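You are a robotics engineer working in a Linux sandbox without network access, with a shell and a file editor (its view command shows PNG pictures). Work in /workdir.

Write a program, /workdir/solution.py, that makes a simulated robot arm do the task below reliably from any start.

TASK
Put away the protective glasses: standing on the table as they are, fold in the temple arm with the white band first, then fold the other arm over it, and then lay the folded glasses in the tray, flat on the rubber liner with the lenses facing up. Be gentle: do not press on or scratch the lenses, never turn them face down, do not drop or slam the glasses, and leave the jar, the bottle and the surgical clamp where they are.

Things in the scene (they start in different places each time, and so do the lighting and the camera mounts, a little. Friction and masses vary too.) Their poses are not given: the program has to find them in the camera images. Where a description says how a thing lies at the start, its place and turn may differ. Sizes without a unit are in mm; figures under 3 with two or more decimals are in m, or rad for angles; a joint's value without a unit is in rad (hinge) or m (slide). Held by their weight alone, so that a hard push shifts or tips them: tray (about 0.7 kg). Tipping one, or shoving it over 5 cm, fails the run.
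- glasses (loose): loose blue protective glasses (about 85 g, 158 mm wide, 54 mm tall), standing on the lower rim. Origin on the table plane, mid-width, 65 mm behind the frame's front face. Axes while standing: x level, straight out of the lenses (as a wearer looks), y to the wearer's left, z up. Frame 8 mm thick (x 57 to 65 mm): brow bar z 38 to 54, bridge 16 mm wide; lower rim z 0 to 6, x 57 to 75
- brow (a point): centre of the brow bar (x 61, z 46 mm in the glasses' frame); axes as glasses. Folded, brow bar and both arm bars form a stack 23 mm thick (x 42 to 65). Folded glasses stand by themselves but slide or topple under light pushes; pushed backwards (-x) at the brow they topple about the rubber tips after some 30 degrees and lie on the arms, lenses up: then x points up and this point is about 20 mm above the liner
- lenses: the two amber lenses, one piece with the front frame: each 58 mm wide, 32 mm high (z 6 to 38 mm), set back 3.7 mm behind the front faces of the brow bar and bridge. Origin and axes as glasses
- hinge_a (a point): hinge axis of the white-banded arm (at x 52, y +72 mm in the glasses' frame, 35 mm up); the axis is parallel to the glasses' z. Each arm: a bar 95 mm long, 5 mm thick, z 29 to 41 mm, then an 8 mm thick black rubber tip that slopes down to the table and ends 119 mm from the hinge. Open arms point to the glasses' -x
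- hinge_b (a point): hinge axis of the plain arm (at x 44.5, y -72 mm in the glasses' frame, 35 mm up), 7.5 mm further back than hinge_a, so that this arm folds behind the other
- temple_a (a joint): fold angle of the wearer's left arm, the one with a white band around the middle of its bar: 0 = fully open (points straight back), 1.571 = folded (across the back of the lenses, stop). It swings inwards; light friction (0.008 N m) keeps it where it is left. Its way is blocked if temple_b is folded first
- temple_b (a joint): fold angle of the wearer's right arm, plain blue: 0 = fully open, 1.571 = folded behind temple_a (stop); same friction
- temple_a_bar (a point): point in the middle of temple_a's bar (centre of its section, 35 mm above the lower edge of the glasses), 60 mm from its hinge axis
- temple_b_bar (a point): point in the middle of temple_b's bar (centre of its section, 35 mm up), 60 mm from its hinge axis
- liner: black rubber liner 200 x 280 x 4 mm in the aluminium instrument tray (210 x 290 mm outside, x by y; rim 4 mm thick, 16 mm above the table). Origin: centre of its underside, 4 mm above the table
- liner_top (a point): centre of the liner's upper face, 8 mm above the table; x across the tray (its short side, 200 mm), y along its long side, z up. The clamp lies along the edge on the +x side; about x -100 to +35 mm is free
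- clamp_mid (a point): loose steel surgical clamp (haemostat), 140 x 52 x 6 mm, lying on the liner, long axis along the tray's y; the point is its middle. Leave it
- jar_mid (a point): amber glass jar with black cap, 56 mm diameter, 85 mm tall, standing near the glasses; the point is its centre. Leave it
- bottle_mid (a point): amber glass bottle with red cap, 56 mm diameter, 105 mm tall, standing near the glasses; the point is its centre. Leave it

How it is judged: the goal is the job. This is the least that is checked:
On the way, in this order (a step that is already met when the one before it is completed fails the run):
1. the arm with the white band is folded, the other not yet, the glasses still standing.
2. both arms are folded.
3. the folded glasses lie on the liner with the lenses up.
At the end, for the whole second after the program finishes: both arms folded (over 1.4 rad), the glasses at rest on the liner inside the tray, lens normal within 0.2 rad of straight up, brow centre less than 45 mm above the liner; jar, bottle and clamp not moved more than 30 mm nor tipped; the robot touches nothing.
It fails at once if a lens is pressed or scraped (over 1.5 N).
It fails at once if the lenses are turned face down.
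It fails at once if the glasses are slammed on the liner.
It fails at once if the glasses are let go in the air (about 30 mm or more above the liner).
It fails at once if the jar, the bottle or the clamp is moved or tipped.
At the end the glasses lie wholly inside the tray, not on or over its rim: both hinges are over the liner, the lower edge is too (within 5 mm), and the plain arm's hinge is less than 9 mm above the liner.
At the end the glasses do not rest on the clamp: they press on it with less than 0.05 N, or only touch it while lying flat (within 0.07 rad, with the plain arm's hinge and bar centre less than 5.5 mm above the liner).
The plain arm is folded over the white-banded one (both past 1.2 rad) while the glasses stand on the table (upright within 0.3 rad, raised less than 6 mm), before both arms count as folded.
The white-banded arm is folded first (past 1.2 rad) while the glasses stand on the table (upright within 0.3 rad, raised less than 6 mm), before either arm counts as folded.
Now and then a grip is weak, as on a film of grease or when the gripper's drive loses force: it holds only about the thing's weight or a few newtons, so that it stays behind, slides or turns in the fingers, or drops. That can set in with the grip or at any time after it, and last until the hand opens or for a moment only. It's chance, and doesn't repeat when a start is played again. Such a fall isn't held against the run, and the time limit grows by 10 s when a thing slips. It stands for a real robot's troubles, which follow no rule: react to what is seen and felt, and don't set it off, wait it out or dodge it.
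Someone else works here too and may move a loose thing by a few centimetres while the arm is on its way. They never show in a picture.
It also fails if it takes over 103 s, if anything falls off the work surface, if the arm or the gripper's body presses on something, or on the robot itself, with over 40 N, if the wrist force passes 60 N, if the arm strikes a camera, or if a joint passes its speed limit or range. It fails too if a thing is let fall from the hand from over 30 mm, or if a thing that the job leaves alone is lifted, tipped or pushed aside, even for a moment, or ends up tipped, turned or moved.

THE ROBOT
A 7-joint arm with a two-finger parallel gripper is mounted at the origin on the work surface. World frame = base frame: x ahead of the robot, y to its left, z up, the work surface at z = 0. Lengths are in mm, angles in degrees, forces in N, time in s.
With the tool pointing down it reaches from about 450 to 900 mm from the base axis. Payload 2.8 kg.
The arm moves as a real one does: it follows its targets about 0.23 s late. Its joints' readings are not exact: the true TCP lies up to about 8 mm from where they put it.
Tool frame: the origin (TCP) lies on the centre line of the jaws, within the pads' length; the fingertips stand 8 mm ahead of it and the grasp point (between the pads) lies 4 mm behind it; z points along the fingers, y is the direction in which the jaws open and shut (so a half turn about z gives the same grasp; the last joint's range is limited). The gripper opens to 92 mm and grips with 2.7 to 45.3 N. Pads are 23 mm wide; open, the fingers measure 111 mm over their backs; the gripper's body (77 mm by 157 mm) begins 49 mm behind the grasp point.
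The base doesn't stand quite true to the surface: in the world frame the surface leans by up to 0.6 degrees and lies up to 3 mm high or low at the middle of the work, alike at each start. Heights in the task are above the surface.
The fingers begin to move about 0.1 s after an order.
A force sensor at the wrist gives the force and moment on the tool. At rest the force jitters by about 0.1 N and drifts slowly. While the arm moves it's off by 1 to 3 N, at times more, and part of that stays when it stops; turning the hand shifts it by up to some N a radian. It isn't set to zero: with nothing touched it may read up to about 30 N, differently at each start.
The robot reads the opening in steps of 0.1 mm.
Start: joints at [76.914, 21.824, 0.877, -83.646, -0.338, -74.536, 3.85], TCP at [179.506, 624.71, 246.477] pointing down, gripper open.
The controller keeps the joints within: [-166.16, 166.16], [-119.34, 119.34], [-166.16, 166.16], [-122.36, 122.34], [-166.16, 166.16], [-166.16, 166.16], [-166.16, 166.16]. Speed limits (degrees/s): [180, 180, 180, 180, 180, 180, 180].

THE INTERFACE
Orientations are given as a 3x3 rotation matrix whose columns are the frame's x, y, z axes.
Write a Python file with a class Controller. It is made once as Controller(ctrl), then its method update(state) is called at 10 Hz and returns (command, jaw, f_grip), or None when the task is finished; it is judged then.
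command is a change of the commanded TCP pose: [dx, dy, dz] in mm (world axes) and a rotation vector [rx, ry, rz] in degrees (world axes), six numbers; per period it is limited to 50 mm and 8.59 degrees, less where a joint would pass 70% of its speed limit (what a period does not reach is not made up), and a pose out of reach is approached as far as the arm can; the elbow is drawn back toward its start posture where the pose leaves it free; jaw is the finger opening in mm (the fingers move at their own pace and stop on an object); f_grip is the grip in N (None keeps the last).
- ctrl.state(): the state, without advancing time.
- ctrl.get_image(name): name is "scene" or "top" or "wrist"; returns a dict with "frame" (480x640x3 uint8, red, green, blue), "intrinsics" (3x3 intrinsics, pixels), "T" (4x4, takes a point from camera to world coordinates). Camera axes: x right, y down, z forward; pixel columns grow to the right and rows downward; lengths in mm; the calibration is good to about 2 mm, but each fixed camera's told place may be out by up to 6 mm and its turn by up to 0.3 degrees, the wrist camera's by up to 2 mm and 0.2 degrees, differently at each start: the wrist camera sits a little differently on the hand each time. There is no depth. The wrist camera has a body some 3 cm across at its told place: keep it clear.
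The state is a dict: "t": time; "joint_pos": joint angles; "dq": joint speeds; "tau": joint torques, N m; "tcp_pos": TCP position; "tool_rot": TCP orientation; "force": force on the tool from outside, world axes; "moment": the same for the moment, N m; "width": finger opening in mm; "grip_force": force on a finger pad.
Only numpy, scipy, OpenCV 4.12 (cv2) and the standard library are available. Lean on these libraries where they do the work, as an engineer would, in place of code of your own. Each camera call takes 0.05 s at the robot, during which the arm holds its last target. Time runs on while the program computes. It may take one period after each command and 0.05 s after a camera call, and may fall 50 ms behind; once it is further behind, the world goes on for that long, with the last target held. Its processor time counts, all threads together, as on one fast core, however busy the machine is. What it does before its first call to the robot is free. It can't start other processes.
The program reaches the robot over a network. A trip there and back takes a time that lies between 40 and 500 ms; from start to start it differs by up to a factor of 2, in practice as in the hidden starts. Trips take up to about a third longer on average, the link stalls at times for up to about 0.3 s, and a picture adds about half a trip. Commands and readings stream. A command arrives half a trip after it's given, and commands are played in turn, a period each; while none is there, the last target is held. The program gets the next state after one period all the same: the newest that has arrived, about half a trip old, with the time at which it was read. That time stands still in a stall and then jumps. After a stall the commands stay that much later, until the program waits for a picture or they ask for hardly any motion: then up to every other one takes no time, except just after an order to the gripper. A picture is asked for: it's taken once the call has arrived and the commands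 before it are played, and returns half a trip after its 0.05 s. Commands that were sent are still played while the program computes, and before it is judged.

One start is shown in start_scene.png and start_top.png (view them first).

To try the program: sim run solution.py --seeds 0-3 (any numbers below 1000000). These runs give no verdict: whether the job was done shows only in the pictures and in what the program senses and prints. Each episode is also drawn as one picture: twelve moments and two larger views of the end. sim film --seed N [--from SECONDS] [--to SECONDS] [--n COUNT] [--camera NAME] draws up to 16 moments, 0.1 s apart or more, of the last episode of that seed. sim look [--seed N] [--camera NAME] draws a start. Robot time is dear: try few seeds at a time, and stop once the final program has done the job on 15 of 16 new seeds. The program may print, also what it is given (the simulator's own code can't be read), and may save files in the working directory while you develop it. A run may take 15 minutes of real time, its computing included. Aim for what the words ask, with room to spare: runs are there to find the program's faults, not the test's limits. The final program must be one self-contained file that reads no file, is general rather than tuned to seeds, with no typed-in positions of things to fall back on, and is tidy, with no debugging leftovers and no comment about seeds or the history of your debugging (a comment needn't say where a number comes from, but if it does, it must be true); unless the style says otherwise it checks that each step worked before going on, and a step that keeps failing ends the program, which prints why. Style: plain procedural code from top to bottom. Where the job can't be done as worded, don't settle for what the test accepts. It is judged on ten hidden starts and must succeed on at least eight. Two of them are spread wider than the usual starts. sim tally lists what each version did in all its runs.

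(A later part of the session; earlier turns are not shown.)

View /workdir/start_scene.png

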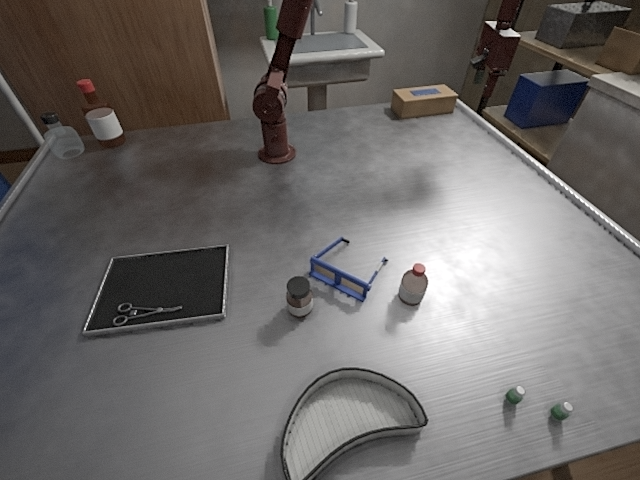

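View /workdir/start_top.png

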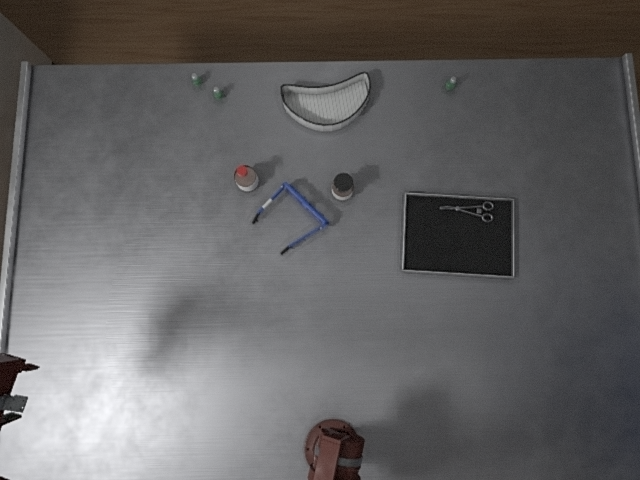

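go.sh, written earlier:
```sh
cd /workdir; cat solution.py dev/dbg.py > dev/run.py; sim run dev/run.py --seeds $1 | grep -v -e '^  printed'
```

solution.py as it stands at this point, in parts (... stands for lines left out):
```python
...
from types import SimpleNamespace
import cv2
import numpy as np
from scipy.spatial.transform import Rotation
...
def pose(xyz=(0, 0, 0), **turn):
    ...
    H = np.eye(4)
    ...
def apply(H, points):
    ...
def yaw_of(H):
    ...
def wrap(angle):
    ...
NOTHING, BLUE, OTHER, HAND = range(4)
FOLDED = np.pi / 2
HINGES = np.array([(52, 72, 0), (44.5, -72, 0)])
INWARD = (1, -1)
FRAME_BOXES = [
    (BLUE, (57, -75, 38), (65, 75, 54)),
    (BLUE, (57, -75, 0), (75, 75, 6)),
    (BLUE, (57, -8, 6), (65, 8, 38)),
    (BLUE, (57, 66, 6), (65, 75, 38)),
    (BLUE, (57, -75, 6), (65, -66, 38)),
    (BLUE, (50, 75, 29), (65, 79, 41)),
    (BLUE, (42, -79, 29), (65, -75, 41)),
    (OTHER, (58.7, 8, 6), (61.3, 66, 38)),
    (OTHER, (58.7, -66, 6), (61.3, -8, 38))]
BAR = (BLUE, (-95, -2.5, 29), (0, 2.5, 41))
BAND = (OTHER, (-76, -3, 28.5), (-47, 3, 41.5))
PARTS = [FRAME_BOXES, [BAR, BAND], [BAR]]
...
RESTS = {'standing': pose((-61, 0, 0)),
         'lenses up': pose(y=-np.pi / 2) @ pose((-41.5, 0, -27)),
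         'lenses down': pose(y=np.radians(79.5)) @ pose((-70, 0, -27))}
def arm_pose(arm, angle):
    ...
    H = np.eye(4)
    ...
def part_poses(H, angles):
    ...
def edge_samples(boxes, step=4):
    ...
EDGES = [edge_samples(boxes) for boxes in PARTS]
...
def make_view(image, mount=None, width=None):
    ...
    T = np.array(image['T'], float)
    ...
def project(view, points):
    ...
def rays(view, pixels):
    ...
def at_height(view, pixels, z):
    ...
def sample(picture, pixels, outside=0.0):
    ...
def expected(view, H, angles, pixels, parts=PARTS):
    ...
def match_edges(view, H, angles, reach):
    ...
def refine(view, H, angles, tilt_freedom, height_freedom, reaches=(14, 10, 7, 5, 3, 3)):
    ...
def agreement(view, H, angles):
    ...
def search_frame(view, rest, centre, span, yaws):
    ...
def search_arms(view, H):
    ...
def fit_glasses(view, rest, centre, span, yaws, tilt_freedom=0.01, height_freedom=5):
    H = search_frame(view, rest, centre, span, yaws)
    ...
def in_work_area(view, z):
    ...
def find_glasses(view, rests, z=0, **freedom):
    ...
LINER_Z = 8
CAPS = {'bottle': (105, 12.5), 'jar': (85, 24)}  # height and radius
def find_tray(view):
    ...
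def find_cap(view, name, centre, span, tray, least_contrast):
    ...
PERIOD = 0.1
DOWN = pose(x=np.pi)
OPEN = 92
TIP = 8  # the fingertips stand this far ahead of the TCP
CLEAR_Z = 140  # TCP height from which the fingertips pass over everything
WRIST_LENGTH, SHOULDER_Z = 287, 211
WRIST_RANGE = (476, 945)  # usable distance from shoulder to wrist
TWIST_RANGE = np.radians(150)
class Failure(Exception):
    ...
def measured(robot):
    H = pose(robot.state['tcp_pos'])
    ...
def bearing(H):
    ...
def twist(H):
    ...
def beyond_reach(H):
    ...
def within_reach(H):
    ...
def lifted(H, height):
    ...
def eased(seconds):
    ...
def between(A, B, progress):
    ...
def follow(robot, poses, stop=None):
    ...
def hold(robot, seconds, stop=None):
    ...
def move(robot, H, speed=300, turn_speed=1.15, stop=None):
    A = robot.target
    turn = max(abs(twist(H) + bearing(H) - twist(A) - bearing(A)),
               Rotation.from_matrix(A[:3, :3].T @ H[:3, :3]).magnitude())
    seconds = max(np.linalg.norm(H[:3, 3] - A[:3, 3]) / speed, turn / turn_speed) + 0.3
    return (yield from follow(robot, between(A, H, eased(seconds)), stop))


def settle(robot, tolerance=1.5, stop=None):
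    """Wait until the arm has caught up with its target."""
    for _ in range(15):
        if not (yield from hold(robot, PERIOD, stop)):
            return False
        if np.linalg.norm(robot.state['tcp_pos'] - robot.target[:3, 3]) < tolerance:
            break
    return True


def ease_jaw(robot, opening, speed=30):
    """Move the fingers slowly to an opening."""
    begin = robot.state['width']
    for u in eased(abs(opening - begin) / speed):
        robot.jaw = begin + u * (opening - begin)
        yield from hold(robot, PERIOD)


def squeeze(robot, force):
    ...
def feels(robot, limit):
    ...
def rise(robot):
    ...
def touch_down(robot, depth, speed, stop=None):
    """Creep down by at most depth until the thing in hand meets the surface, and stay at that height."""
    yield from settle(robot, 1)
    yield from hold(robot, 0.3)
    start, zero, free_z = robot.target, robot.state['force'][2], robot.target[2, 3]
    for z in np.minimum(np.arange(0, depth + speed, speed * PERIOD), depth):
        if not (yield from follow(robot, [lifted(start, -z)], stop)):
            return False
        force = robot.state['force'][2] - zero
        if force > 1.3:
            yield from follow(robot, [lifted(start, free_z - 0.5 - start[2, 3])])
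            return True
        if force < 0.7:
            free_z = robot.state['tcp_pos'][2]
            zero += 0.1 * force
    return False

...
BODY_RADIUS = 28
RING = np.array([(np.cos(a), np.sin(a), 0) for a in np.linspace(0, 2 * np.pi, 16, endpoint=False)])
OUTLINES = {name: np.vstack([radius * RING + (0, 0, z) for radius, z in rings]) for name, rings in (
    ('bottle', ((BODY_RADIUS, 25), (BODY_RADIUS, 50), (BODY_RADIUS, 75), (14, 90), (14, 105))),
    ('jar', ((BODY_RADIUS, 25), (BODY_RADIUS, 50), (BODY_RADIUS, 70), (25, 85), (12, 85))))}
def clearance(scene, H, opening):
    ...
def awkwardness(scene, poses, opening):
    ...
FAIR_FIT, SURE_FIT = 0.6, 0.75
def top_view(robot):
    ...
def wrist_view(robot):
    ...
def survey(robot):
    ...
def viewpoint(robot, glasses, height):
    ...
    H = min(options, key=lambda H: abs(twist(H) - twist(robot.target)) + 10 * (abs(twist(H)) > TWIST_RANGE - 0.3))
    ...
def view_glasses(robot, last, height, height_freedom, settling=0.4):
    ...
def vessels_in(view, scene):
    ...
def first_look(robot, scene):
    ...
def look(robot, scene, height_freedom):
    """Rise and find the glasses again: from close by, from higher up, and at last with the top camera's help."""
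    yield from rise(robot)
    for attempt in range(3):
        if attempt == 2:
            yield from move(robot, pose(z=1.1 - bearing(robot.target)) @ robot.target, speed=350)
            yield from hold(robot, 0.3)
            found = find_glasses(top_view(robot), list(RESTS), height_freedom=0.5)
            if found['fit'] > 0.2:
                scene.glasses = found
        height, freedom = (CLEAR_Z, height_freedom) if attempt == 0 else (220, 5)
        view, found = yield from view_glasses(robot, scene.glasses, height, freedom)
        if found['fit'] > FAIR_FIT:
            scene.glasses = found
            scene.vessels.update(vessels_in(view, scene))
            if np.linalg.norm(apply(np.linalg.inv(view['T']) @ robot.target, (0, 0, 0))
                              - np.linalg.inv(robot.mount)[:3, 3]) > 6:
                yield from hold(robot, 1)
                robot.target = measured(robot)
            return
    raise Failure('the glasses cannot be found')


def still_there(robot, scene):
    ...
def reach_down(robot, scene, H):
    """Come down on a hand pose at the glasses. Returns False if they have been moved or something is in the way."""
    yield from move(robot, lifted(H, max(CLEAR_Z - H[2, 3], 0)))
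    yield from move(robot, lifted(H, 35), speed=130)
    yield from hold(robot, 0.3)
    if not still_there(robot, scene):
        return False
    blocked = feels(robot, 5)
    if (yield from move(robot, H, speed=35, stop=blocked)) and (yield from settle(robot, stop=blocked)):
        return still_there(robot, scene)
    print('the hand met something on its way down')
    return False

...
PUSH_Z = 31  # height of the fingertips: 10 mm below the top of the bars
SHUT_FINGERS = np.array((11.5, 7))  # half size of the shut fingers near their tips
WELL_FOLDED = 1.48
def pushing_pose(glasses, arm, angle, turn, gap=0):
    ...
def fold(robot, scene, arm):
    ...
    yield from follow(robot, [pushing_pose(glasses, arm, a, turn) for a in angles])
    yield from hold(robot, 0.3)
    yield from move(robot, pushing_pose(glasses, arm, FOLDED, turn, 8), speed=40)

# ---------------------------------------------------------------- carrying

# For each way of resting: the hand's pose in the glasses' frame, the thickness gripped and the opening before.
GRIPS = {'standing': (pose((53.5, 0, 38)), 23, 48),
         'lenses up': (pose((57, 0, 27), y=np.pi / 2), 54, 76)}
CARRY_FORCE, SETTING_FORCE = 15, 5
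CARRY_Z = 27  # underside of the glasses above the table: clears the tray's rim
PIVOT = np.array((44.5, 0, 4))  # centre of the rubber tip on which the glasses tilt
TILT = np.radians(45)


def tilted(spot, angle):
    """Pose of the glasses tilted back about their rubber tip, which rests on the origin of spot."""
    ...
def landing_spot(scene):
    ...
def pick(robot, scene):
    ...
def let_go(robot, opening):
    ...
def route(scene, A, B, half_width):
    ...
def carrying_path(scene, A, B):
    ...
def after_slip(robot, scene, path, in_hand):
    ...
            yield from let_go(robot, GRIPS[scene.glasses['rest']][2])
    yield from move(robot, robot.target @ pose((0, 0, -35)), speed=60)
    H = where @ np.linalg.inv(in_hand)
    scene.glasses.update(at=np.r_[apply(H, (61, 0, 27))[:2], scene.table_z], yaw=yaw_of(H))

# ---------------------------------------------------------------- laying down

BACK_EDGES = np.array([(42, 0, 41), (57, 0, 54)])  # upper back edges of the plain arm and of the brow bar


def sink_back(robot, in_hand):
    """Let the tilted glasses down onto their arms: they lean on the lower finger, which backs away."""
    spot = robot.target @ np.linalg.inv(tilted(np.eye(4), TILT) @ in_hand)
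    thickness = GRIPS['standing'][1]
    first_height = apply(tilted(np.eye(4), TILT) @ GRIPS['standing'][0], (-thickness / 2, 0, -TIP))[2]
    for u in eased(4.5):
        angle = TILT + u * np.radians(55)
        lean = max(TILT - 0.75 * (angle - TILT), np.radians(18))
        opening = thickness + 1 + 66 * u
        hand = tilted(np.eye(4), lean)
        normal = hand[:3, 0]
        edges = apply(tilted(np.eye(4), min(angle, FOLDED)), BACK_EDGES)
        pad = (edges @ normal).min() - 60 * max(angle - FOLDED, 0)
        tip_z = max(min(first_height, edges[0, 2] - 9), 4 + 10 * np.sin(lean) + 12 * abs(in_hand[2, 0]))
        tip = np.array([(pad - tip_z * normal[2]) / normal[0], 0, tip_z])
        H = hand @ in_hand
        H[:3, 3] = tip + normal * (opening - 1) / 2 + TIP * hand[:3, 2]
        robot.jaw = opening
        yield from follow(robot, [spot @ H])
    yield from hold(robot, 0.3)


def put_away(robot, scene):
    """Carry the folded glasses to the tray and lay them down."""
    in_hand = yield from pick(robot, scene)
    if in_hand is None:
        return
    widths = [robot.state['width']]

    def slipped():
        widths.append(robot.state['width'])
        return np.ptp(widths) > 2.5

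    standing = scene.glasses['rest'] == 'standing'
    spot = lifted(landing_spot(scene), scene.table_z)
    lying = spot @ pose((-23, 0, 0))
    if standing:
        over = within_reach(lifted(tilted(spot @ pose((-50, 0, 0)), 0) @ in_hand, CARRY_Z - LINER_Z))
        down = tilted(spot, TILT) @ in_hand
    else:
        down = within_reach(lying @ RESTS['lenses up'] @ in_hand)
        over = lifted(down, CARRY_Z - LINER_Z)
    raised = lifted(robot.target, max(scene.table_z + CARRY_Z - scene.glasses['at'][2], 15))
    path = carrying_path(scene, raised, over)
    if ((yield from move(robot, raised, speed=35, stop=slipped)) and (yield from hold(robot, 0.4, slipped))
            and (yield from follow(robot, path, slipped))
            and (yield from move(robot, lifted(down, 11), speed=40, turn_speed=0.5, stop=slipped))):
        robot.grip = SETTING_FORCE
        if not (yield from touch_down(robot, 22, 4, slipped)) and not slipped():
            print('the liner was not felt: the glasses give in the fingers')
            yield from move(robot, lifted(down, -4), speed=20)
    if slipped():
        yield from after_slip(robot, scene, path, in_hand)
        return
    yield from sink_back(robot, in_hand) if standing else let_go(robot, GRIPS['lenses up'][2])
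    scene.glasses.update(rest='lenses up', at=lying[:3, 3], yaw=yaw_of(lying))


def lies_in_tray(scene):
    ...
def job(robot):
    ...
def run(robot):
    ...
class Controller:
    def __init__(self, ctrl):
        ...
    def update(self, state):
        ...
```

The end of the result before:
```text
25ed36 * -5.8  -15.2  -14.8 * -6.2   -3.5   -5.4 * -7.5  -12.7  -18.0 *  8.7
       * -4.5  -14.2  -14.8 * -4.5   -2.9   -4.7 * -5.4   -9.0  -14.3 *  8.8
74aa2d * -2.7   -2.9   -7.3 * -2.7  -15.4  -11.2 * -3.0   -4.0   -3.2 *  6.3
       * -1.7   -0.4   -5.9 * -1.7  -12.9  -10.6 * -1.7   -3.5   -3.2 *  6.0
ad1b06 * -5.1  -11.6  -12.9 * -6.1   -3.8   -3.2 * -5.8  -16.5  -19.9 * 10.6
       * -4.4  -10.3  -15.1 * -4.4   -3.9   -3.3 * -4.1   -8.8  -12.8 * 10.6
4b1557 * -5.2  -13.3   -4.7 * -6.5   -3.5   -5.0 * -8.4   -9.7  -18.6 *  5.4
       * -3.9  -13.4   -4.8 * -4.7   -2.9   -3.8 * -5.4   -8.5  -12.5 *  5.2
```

```bash
cd /workdir; cp dev/sol2.py solution.py; python3 - <<'E'
s=open('solution.py').read()
def cut(a,b,new):
    global s
    i=s.index(a); j=s.index(b,i); s=s[:i]+new+s[j:]
def rep(a,b):
    global s
    assert s.count(a)==1,a
    s=s.replace(a,b)
rep("""            if np.linalg.norm(apply(np.linalg.inv(view['T']) @ robot.target, (0, 0, 0))
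                              - np.linalg.inv(robot.mount)[:3, 3]) > 6:
                yield from hold(robot, 1)
                robot.target = measured(robot)
""","""            if not (yield from settle(robot, 3)):
                robot.target = measured(robot)
""")
cut("def settle(","def ease_jaw(",'''def settle(robot, tolerance, stop=None):
    """Wait until the arm has caught up with its target. Returns False if it does not, or on stop()."""
    for _ in range(20):
        if np.linalg.norm(robot.state['tcp_pos'] - robot.target[:3, 3]) < tolerance:
            return True
        if not (yield from hold(robot, PERIOD, stop)):
            break
    return False


''')
rep("settle(robot, stop=blocked)","settle(robot, 2, blocked)")
rep("if force > 1.3:","if force > 1.6:")
rep("pose((53.5, 0, 38))","pose((53.5, 0, 39))")
cut("def sink_back(","def put_away(",'''def sink_back(robot, in_hand):
    """Let the tilted glasses down onto their arms: they lean on the lower finger, which backs away."""
    grip, thickness, _ = GRIPS['standing']
    spot = lifted(robot.target @ np.linalg.inv(tilted(np.eye(4), TILT) @ in_hand), GIVE)
    first_z = apply(tilted(np.eye(4), TILT) @ grip, (-thickness / 2, 0, -TIP))[2] - GIVE
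    least_force, relief = np.inf, 0
    for u in eased(4.5):
        angle = TILT + u * np.radians(55)
        lean = max(TILT - 0.75 * (angle - TILT), np.radians(18))
        hand = tilted(np.eye(4), lean)
        normal = hand[:3, 0]
        edges = apply(tilted(np.eye(4), min(angle, np.pi / 2)), BACK_EDGES)
        pad = (edges @ normal).min() - 60 * max(angle - np.pi / 2, 0)
        least_force = min(least_force, robot.state['force'][2])
        if u > 0.4 and robot.state['force'][2] > least_force + 2.2:  # the finger brushes the liner
            relief = min(relief + 0.6, 4)
        lowest_z = 5 + 10 * np.sin(lean) + 12 * abs(in_hand[2, 0]) + relief
        tip_z = max(min(first_z, edges[0, 2] - 9), lowest_z)
        tip = np.array([(pad - tip_z * normal[2]) / normal[0], 0, tip_z])
        opening = thickness + 66 * u
        H = hand @ in_hand
        H[:3, 3] = tip + normal * opening / 2 + TIP * hand[:3, 2]
        robot.jaw = opening + 1
        yield from follow(robot, [spot @ H])
    yield from hold(robot, 0.3)


''')
rep("BACK_EDGES = ","GIVE = 3.5  # the tilted glasses turn in the fingers until both tips touch, so the liner is felt this much late\nBACK_EDGES = ")
rep("lifted(down, 11)","lifted(down, 10)")
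rep("touch_down(robot, 22, 4, slipped)","touch_down(robot, 23, 4, slipped)")
open('solution.py','w').write(s)
E
bash dev/go.sh 5-12 | grep -v -e drawn -e 's: fold' 
```

```text
seed 5: ran (51.92 s, 0.14 s of it while the program computed)
  peaks (forces smoothed over 0.04 s; joint_speed as a share of its limit): {'wrist_N': 3.21, 'joint_speed': 0.19}
       look t=4.9 standing [539.44 -58.95  -3.8 ] moved [ 8.67  7.42 -3.79] yaw 122 d1.0 [0.16 0.31] fit 0.90 up [ 0.02 -0.01  1.  ] [166.  15.] [ 30. 161.]
          there 0.80 tilt 0 gap 42
          there 0.81 tilt 0 gap 13
       look t=16.4 standing [538.95 -59.17  -3.81] moved [-0.49 -0.23 -0.01] yaw 122 d0.1 [1.56 0.31] fit 0.90 up [ 0.02 -0.01  1.  ] [166.  14.] [ 30. 161.]
          there 0.81 tilt 0 gap 123
          there 0.80 tilt 0 gap 114
       look t=27.3 standing [538.63 -59.56  -3.82] moved [-0.32 -0.39 -0.01] yaw 122 d-0.5 [1.55 1.57] fit 0.90 up [ 0.01 -0.    1.  ] [166.  15.] [ 29. 160.]
    27.3 s: lay the glasses in the tray
          there 0.91 tilt 1 gap 31
          there 0.91 tilt 1 gap 19
          touch True after 8.4 t=43.6
       look t=50.4 lenses up [413.11 326.39  10.16] moved [2.09 2.63 5.96] yaw 170 d3.4 [1.57 1.57] fit 0.93 up [ 1.   -0.01  0.05] [ 29. 291.] [ 32. 489.] in tray [-40.06   3.04   2.16]
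    50.4 s: the folded glasses lie in the tray, lenses up
       log db916a maxq [ 77.  39.  22. 112.  22.  84.  56.] cpu 0.23
seed 6: ran (56.38 s, 0.17 s of it while the program computed)
  peaks (forces smoothed over 0.04 s; joint_speed as a share of its limit): {'wrist_N': 2.73, 'joint_speed': 0.29}
       look t=4.0 standing [437.96 396.12   0.45] moved [-0.11  7.39  0.45] yaw -129 d1.1 [0.07 0.06] fit 0.81 up [ 0. -0.  1.] [ 29. 165.] [161.  35.]
          there 0.76 tilt 0 gap 30
          there 0.72 tilt 0 gap 18
       look t=16.4 standing [437.74 395.61   0.43] moved [-0.22 -0.51 -0.02] yaw -130 d-0.2 [1.57 0.07] fit 0.77 up [-0.01 -0.    1.  ] [ 28. 165.] [160.  36.]
          there 0.71 tilt 0 gap 136
          there 0.62 tilt 0 gap 128
       look t=27.7 standing [437.15 394.34   0.41] moved [-0.59 -1.26 -0.03] yaw -130 d-0.1 [1.55 1.56] fit 0.81 up [-0.02  0.    1.  ] [ 26. 164.] [159.  35.]
    27.7 s: lay the glasses in the tray
          there 0.68 tilt 1 gap 41
          there 0.65 tilt 1 gap 6
          touch True after 17.4 t=47.7
       look t=54.9 lenses up [ 514.13 -211.21    9.05] moved [0.36 0.01 0.59] yaw 178 d2.3 [1.57 1.57] fit 0.91 up [ 1.    0.04 -0.01] [  55. -530.] [  51. -503.] in tray [-41.14   0.04   1.05]
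    54.9 s: the folded glasses lie in the tray, lenses up
       log 272dc3 maxq [ 77.  48.  19. 108.   8.  97. 103.] cpu 0.24
seed 7: ran (54.09 s, 0.13 s of it while the program computed)
  peaks (forces smoothed over 0.04 s; joint_speed as a share of its limit): {'wrist_N': 3.97, 'joint_speed': 0.29}
       look t=5.1 standing [ 632.1  -117.44   -3.75] moved [ 7.5   7.21 -3.74] yaw 31 d0.2 [0.08 0.22] fit 0.89 up [ 0.01 -0.    1.  ] [170.   9.] [-18. 161.]
          there 0.79 tilt 0 gap 31
          there 0.80 tilt 0 gap 9
       look t=16.9 standing [ 633.52 -116.69   -3.78] moved [ 1.42  0.76 -0.03] yaw 31 d0.2 [1.57 0.21] fit 0.91 up [ 0.01 -0.    1.  ] [167.   6.] [-19. 162.]
          there 0.76 tilt 0 gap 124
          there 0.74 tilt 0 gap 114
       look t=27.9 standing [ 634.55 -114.76   -3.81] moved [ 1.03  1.93 -0.03] yaw 30 d-1.0 [1.57 1.57] fit 0.92 up [ 0.01 -0.    1.  ] [167.  10.] [-24. 159.]
    27.9 s: lay the glasses in the tray
          there 0.89 tilt 1 gap 31
          there 0.84 tilt 1 gap 19
          touch True after 10.2 t=45.4
       look t=52.7 lenses up [508.93 261.83   9.59] moved [0.16 3.12 5.35] yaw -167 d3.9 [1.57 1.57] fit 0.92 up [ 1.   -0.01  0.04] [ 29. 354.] [ 37. 269.] in tray [-40.85   3.05   1.59]
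    52.7 s: the folded glasses lie in the tray, lenses up
       log 767c69 maxq [ 77.  48.  25. 113.  11.  98.  73.] cpu 0.21
seed 8: ran (56.2 s, 0.14 s of it while the program computed)
  peaks (forces smoothed over 0.04 s; joint_speed as a share of its limit): {'wrist_N': 4.03, 'joint_speed': 0.31}
       look t=3.9 standing [552.9  304.61  -0.93] moved [-1.37 11.2  -0.92] yaw 68 d0.7 [0.08 0.13] fit 0.87 up [0.01 0.   1.  ] [167.   7.] [-38. 161.]
          there 0.75 tilt 0 gap 30
          there 0.77 tilt 0 gap 9
       look t=16.2 standing [553.99 306.23  -0.92] moved [1.09 1.62 0.01] yaw 68 d0.4 [1.57 0.14] fit 0.86 up [ 0.01 -0.01  1.  ] [165.   7.] [-39. 162.]
          there 0.69 tilt 0 gap 125
          there 0.72 tilt 0 gap 115
       look t=28.3 standing [553.48 308.54  -0.93] moved [-0.5   2.31 -0.01] yaw 67 d-1.2 [1.57 1.57] fit 0.89 up [ 0.01 -0.    1.  ] [163.   7.] [-44. 159.]
    28.3 s: lay the glasses in the tray
          there 0.88 tilt 0 gap 29
          there 0.84 tilt 0 gap 18
          touch True after 17.0 t=47.6
       look t=54.7 lenses up [ 508.67 -221.55    6.85] moved [ 2.27  2.27 -0.22] yaw 179 d3.3 [1.57 1.57] fit 0.90 up [ 1.   -0.01  0.04] [  27. -628.] [  36. -493.] in tray [-39.39   2.43  -1.15]
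    54.7 s: the folded glasses lie in the tray, lenses up
       log 88a7e2 maxq [ 77.  48.  20. 115.   9.  97. 109.] cpu 0.22
seed 9: ran (55.72 s, 0.12 s of it while the program computed)
  peaks (forces smoothed over 0.04 s; joint_speed as a share of its limit): {'wrist_N': 2.59, 'joint_speed': 0.22}
       look t=5.0 standing [ 535.62 -220.78   -4.27] moved [ 3.33 -1.18 -4.26] yaw 58 d1.1 [0.46 0.35] fit 0.84 up [ 0.01 -0.    1.  ] [ 17. 165.] [172. -17.]
          there 0.62 tilt 0 gap 56
          there 0.65 tilt 0 gap 41
       look t=15.6 standing [ 535.14 -220.38   -4.27] moved [-0.47  0.39  0.  ] yaw 58 d0.0 [1.57 0.34] fit 0.87 up [ 0.01 -0.    1.  ] [ 17. 164.] [168. -20.]
          there 0.67 tilt 0 gap 117
          there 0.72 tilt 0 gap 108
       look t=26.3 standing [ 534.79 -220.39   -4.3 ] moved [-0.35 -0.01 -0.02] yaw 58 d0.1 [1.57 1.56] fit 0.81 up [ 0. -0.  1.] [ 18. 164.] [168. -20.]
    26.3 s: lay the glasses in the tray
          there 0.86 tilt 0 gap 44
          there 0.82 tilt 0 gap 14
          touch True after 10.3 t=47.4
       look t=54.1 lenses up [524.09 289.74   8.58] moved [1.96 2.55 4.85] yaw -165 d3.1 [1.57 1.57] fit 0.93 up [ 1.   -0.01  0.02] [ 41. 408.] [ 37. 437.] in tray [-39.08   2.11   0.58]
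    54.1 s: the folded glasses lie in the tray, lenses up
       log ef2b1a maxq [ 77.  51.  27. 113.   9. 101.  72.] cpu 0.23
seed 10: ran (54.33 s, 0.09 s of it while the program computed)
  peaks (forces smoothed over 0.04 s; joint_speed as a share of its limit): {'wrist_N': 3.24, 'joint_speed': 0.19}
       look t=3.9 standing [527.56 217.72  -3.48] moved [ 4.31  7.09 -3.47] yaw -87 d0.3 [0.51 0.09] fit 0.87 up [-0. -0.  1.] [ 17. 162.] [170. -38.]
          there 0.82 tilt 0 gap 58
          there 0.74 tilt 0 gap 43
       look t=14.9 standing [526.91 216.99  -3.4 ] moved [-0.64 -0.73  0.09] yaw -87 d-0.2 [1.54 0.1 ] fit 0.81 up [-0.02 -0.01  1.  ] [ 15. 163.] [170. -37.]
          there 0.81 tilt 0 gap 119
          there 0.77 tilt 0 gap 111
       look t=26.0 standing [527.64 217.12  -3.41] moved [ 0.73  0.14 -0.01] yaw -88 d-0.5 [1.55 1.57] fit 0.80 up [-0.02  0.    1.  ] [ 14. 162.] [170. -36.]
    26.0 s: lay the glasses in the tray
          there 0.77 tilt 1 gap 42
          there 0.70 tilt 1 gap 13
          touch True after 17.0 t=45.9
       look t=52.9 lenses up [ 543.   -350.21    4.28] moved [ 4.82  0.76 -0.24] yaw -169 d1.5 [1.57 1.57] fit 0.92 up [1.   0.03 0.  ] [  52. -580.] [  50. -457.] in tray [-36.62  -0.06  -3.72]
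    52.9 s: the folded glasses lie in the tray, lenses up
       log e7645a maxq [ 77.  55.  19. 111.  18.  96.  63.] cpu 0.2
seed 11: ran (55.43 s, 0.08 s of it while the program computed)
  peaks (forces smoothed over 0.04 s; joint_speed as a share of its limit): {'wrist_N': 3.85, 'joint_speed': 0.21}
       look t=3.6 standing [527.06 386.85  -0.6 ] moved [ 2.94  6.23 -0.59] yaw 98 d0.7 [0.12 0.19] fit 0.94 up [ 0.02 -0.    1.  ] [-29. 159.] [168.  27.]
          there 0.81 tilt 0 gap 27
          there 0.82 tilt 0 gap 16
       look t=15.3 standing [526.34 388.    -0.6 ] moved [-0.71  1.15  0.01] yaw 98 d-0.1 [1.57 0.19] fit 0.89 up [ 0.02 -0.    1.  ] [-30. 158.] [167.  27.]
          there 0.75 tilt 0 gap 132
          there 0.76 tilt 0 gap 125
       look t=27.1 standing [525.19 388.7   -0.62] moved [-1.15  0.7  -0.02] yaw 97 d-1.2 [1.57 1.57] fit 0.92 up [ 0.01 -0.    1.  ] [-34. 155.] [165.  28.]
    27.1 s: lay the glasses in the tray
          there 0.87 tilt 1 gap 44
          there 0.84 tilt 1 gap 12
          touch True after 16.2 t=46.7
       look t=54.0 lenses up [ 376.12 -244.3     6.86] moved [ 4.16  0.35 -0.53] yaw 173 d3.3 [1.57 1.57] fit 0.91 up [1.   0.   0.07] [  40. -516.] [  36. -741.] in tray [-37.47 -26.9   -1.14]
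    54.0 s: the folded glasses lie in the tray, lenses up
       log ca2bca maxq [ 77.  39.  15. 119.   8.  88. 112.] cpu 0.2
seed 12: ran (56.06 s, 0.09 s of it while the program computed)
  peaks (forces smoothed over 0.04 s; joint_speed as a share of its limit): {'wrist_N': 4.2, 'joint_speed': 0.47}
       look t=5.4 standing [ 598.6  -196.7    -4.74] moved [ 7.53  1.19 -4.74] yaw -53 d0.4 [0.57 0.32] fit 0.82 up [-0.01 -0.    1.  ] [177. -21.] [-28. 156.]
          there 0.84 tilt 0 gap 59
          there 0.82 tilt 0 gap 41
       look t=16.2 standing [ 598.72 -197.59   -4.68] moved [ 0.11 -0.89  0.06] yaw -54 d-0.2 [1.57 0.32] fit 0.82 up [-0.02 -0.    1.  ] [176. -20.] [-29. 156.]
          there 0.76 tilt 0 gap 126
          there 0.72 tilt 0 gap 115
       look t=27.5 standing [ 599.53 -198.31   -4.71] moved [ 0.81 -0.72 -0.03] yaw -54 d-0.1 [1.56 1.57] fit 0.85 up [-0.02  0.    1.  ] [175. -20.] [-30. 156.]
    27.5 s: lay the glasses in the tray
          there 0.85 tilt 1 gap 34
          there 0.75 tilt 1 gap 20
          touch True after 7.2 t=45.0
       look t=54.2 lenses up [419.36 358.91  11.79] moved [1.51 6.22 8.53] yaw 173 d4.1 [1.57 1.57] fit 0.92 up [1.   0.   0.05] [ 12. 628.] [ 13. 359.] in tray [-41.21   6.39   3.79]
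    54.2 s: the folded glasses lie in the tray, lenses up
       log bc6140 maxq [ 77.  41.  17. 116.  25.  86. 138.] cpu 0.22
8 run
```

```bash
cd /workdir; sed -i 's/lifted(down, 10)/lifted(down, 12)/; s/touch_down(robot, 23, 4, slipped)/touch_down(robot, 28, 4, slipped)/; s/^CARRY_Z = 27/CARRY_Z = 29/' solution.py
cat > dev/inj.py <<'E'

FAULT='@F@'
_C2=Controller; _pk=pick; _S=dict(n=None,done=False,k=0)
def pick(robot,scene):
    r=yield from _pk(robot,scene)
    if r is not None and _S['n'] is None: _S['n']=0
    _S['scene']=scene
    return r
_fold=fold
def fold(robot,scene,arm):
    if FAULT=='stale' and _S['k']<2 and arm==_S['k']:
        _S['k']+=1; d=np.array([[18,-14,0],[-12,-20,0]][arm]); g=scene.glasses; g['at']=g['at']+d; g['H']=pose(d)@g['H']
    yield from _fold(robot,scene,arm)
class Controller(_C2):
    def update(s,st):
        o=super().update(st)
        if o is None or _S['n'] is None: return o
        _S['n']+=1; T=s.robot.target; tilt=np.degrees(np.arccos(min(1,-T[2,2])))
        inside=np.abs(apply(np.linalg.inv(_S['scene'].tray),T[:3,3])[:2])
        go={'behind':_S['n']>=1,'mid':_S['n']>=30,'rim':inside[1]<150 and inside[0]<200,'tilt':tilt>44,'brief':_S['n']>=28}.get(FAULT,False)
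        if go and not _S['done']: _S['done']=True; _S['left']={'behind':6,'brief':1}.get(FAULT,4); print('   FAULT at',st['t'])
        if _S['done'] and _S['left']>0:
            _S['left']-=1; return o[0],(24 if FAULT in('brief','behind') else 28),o[2]
        return o
E
cat > dev/inj.sh <<'E'
cd /workdir; cat solution.py dev/dbg.py dev/inj.py | sed "s/@F@/$1/" > dev/run.py; sim run dev/run.py --seeds $2 | grep -v -e '^  printed' -e 'there 0.[6-9]'
E
bash dev/inj.sh behind 13; bash dev/inj.sh mid 14; bash dev/inj.sh rim 15; bash dev/inj.sh tilt 16; bash dev/inj.sh stale 17
```

```text
seed 13: ran (65.62 s, 0.12 s of it while the program computed)
  peaks (forces smoothed over 0.04 s; joint_speed as a share of its limit): {'wrist_N': 6.26, 'joint_speed': 0.18}
       look t=4.8 standing [475.38 -78.75  -1.74] moved [ 1.49  1.07 -1.73] yaw 145 d0.5 [0.46 0.34] fit 0.89 up [ 0.01 -0.    1.  ] [159.  30.] [-15. 166.]
    4.8 s: fold the white-banded arm
       look t=15.8 standing [474.73 -79.1   -1.75] moved [-0.65 -0.35 -0.01] yaw 146 d0.0 [1.55 0.34] fit 0.90 up [ 0.01 -0.01  1.  ] [159.  29.] [-15. 166.]
    15.8 s: fold the plain arm
       look t=26.8 standing [474.64 -79.47  -1.77] moved [-0.09 -0.37 -0.02] yaw 146 d0.1 [1.54 1.55] fit 0.91 up [ 0.01 -0.    1.  ] [159.  29.] [-14. 166.]
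    26.8 s: lay the glasses in the tray
       FAULT at 31.9
    the glasses slipped
          touch True after 15.1 t=37.0
       look t=41.1 standing [483.21 -83.55  -3.5 ] moved [ 7.91 -4.71 -1.76] yaw 146 d0.1 [1.57 1.57] fit 0.92 up [ 0.01 -0.01  1.  ] [172.  32.] [ -5. 167.]
    41.1 s: lay the glasses in the tray
          touch True after 13.3 t=57.3
       look t=64.0 lenses up [447.29 239.51  11.42] moved [3.83 1.63 5.16] yaw 168 d2.6 [1.57 1.57] fit 0.90 up [ 1.   -0.01  0.07] [ 35. 296.] [ 30. 488.] in tray [-38.2   30.54   3.42]
    64.0 s: the folded glasses lie in the tray, lenses up
       log 017add maxq [ 77.  39.  23. 117.  19.  87.  75.] cpu 0.17
seed 13 drawn, picture: /workdir/pics/film_36_13.png
1 run
seed 14: ran (72.38 s, 0.1 s of it while the program computed)
  peaks (forces smoothed over 0.04 s; joint_speed as a share of its limit): {'wrist_N': 6.11, 'joint_speed': 0.2}
       look t=4.8 standing [463.18 -60.5   -1.62] moved [ 4.38  0.75 -1.61] yaw 132 d0.0 [0.53 0.19] fit 0.91 up [ 0.02 -0.    1.  ] [169.  44.] [  9. 158.]
    4.8 s: fold the white-banded arm
       look t=16.0 standing [462.8  -61.03  -1.64] moved [-0.38 -0.53 -0.02] yaw 132 d0.0 [1.56 0.19] fit 0.88 up [ 0.02 -0.01  1.  ] [171.  46.] [  9. 158.]
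    16.0 s: fold the plain arm
       look t=27.9 standing [462.6  -61.35  -1.66] moved [-0.2  -0.32 -0.03] yaw 131 d-0.4 [1.54 1.57] fit 0.89 up [ 0.01 -0.    1.  ] [171.  47.] [  8. 157.]
    27.9 s: lay the glasses in the tray
       FAULT at 36.2
    the glasses slipped
          touch True after 15.7 t=43.2
       look t=47.8 standing [445.9  -33.87   1.31] moved [-23.41 -53.93   2.93] yaw 149 d-0.0 [1.52 1.54] fit 0.85 up [0.01 0.   1.  ] [152.  26.] [ 30. 181.]
    47.8 s: lay the glasses in the tray
          touch True after 11.8 t=63.7
       look t=70.9 lenses up [484.5  286.79  10.29] moved [-0.04 -2.74  3.91] yaw -169 d4.4 [1.6  1.57] fit 0.91 up [ 1.   -0.02  0.05] [ 44. 267.] [ 48. 464.] in tray [-41.83  -2.72   2.29]
    70.9 s: the folded glasses lie in the tray, lenses up
       log ab5a5e maxq [ 77.  47.  26. 119.  10.  97.  68.] cpu 0.12
seed 14 drawn, picture: /workdir/pics/film_37_14.png
1 run
seed 15: ran (63.98 s, 0.19 s of it while the program computed)
  peaks (forces smoothed over 0.04 s; joint_speed as a share of its limit): {'wrist_N': 49.06, 'joint_speed': 0.46}
       look t=4.0 standing [512.41 266.14  -1.32] moved [ 2.62  6.97 -1.3 ] yaw -129 d1.6 [0.54 0.13] fit 0.84 up [-0. -0.  1.] [ 28. 157.] [159.   3.]
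    4.0 s: fold the white-banded arm
       look t=15.0 standing [511.83 265.93  -1.26] moved [-0.58 -0.21  0.05] yaw -129 d-0.1 [1.53 0.16] fit 0.84 up [-0.02 -0.01  1.  ] [ 27. 158.] [159.   4.]
    15.0 s: fold the plain arm
       look t=27.1 standing [512.24 265.72  -1.28] moved [ 0.41 -0.21 -0.02] yaw -129 d-0.1 [1.56 1.55] fit 0.85 up [-0.02 -0.    1.  ] [ 26. 157.] [159.   4.]
    27.1 s: lay the glasses in the tray
       FAULT at 37.4083
    the glasses slipped
          touch False after 0.0 t=41.6
       look t=44.5 lenses up [ 659.25 -167.48    3.01] moved [ 74.71 152.18   4.33] yaw 156 d-19.4 [1.58 1.57] fit 0.92 up [0.9  0.11 0.41] [ 132. -328.] [ 199. -240.] in tray [ 31.49 157.49  -4.99]
    44.5 s: lay the glasses in the tray
    the hand met something on its way down
       look t=50.1 lenses up [ 653.85 -170.66   -5.31] moved [-5.41 -3.18 -8.32] yaw 156 d0.1 [1.57 1.57] fit 0.87 up [0.93 0.08 0.35] [ 123. -333.] [ 180. -246.] in tray [ 26.35 153.91 -13.31]
    50.1 s: lay the glasses in the tray
    the hand met something on its way down
       look t=56.5 lenses up [ 656.92 -171.64    5.22] moved [ 3.07 -0.98 10.53] yaw 157 d0.6 [1.57 1.57] fit 0.91 up [0.89 0.14 0.43] [ 141. -334.] [ 210. -249.] in tray [ 29.48 153.17  -2.78]
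    56.5 s: lay the glasses in the tray
    the hand met something on its way down
       look t=62.2 lenses up [ 657.18 -171.08    4.93] moved [ 0.27  0.56 -0.29] yaw 157 d0.3 [1.57 1.57] fit 0.90 up [0.89 0.13 0.45] [ 141. -334.] [ 213. -250.] in tray [ 29.7  153.74  -3.07]
    stopped: could not lay the glasses in the tray
       log 4e5d76 maxq [ 77.  37.  22. 108.  20.  75. 124.] cpu 0.19
seed 15 drawn, picture: /workdir/pics/film_38_15.png
1 run
seed 16: ran (71.58 s, 0.09 s of it while the program computed)
  peaks (forces smoothed over 0.04 s; joint_speed as a share of its limit): {'wrist_N': 5.68, 'joint_speed': 0.27}
       look t=4.8 standing [ 581.43 -118.84   -3.84] moved [10.69 10.08 -3.82] yaw -132 d0.4 [0.18 0.18] fit 0.87 up [ 0.01 -0.    1.  ] [160. -11.] [  9. 164.]
    4.8 s: fold the white-banded arm
       look t=16.4 standing [ 580.85 -118.87   -3.79] moved [-0.59 -0.03  0.05] yaw -133 d-0.1 [1.56 0.19] fit 0.78 up [-0.01 -0.01  1.  ] [160. -10.] [  8. 164.]
    16.4 s: fold the plain arm
       look t=27.9 standing [ 581.01 -119.24   -3.8 ] moved [ 0.16 -0.37 -0.01] yaw -134 d-0.9 [1.55 1.57] fit 0.83 up [-0.02  0.    1.  ] [160.  -9.] [  5. 163.]
    27.9 s: lay the glasses in the tray
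       FAULT at 39.2917
          touch False after 0.0 t=40.3
    the glasses slipped
          touch True after 7.8 t=45.7
       look t=50.2 standing [634.99 260.44   6.81] moved [ 7.32 -0.02 10.65] yaw -170 d0.1 [1.55 1.57] fit 0.80 up [ 0.01 -0.    1.  ] [265. 416.] [ 39. 462.]
    50.2 s: lay the glasses in the tray
          touch True after 11.7 t=63.3
       look t=70.0 lenses up [617.83 259.69   9.97] moved [0.61 1.45 5.81] yaw -168 d2.4 [1.57 1.53] fit 0.91 up [1.   0.03 0.  ] [ 21. 410.] [ 18. 465.] in tray [-40.65   1.32   1.97]
    70.0 s: the folded glasses lie in the tray, lenses up
       log 9edad8 maxq [ 77.  59.  26. 103.   9. 111. 110.] cpu 0.18
seed 16 drawn, picture: /workdir/pics/film_39_16.png
1 run
seed 17: ran (65.34 s, 0.14 s of it while the program computed)
  peaks (forces smoothed over 0.04 s; joint_speed as a share of its limit): {'wrist_N': 3.92, 'joint_speed': 0.28}
       look t=4.2 standing [560.6  151.24  -0.48] moved [10.8   3.87 -0.46] yaw -68 d0.6 [0.28 0.18] fit 0.83 up [-0.01 -0.    1.  ] [175. -50.] [ 31. 163.]
    4.2 s: fold the white-banded arm
    the glasses are no longer where they were seen
          there 0.14 tilt 0 gap 44
       look t=9.3 standing [560.33 150.97  -0.59] moved [-18.28  13.73  -0.11] yaw -68 d0.1 [0.28 0.19] fit 0.88 up [-0.  0.  1.] [174. -50.] [ 31. 163.]
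    9.3 s: fold the white-banded arm
       look t=20.4 standing [560.25 151.1   -0.58] moved [-0.08  0.13  0.01] yaw -68 d0.0 [1.57 0.2 ] fit 0.82 up [-0.01 -0.    1.  ] [175. -50.] [ 32. 163.]
    20.4 s: fold the plain arm
    the glasses are no longer where they were seen
          there 0.18 tilt 0 gap 112
       look t=25.1 standing [560.45 150.91  -0.62] moved [12.2  19.81 -0.04] yaw -68 d-0.1 [1.57 0.18] fit 0.85 up [-0. -0.  1.] [174. -50.] [ 31. 163.]
    25.1 s: fold the plain arm
       look t=36.7 standing [560.44 151.56  -0.66] moved [-0.01  0.65 -0.04] yaw -69 d-0.7 [1.57 1.57] fit 0.82 up [-0.02  0.    1.  ] [176. -48.] [ 30. 162.]
    36.7 s: lay the glasses in the tray
          touch True after 19.3 t=56.8
       look t=63.9 lenses up [ 564.64 -285.67    7.59] moved [1.12 1.17 0.06] yaw -174 d2.7 [1.57 1.57] fit 0.88 up [1.   0.04 0.02] [  45. -312.] [  49. -509.] in tray [-40.32   1.11  -0.41]
    63.9 s: the folded glasses lie in the tray, lenses up
       log 70cd82 maxq [ 77.  55.  19. 118.  14. 101.  73.] cpu 0.21
seed 17 drawn, picture: /workdir/pics/film_40_17.png
1 run
```

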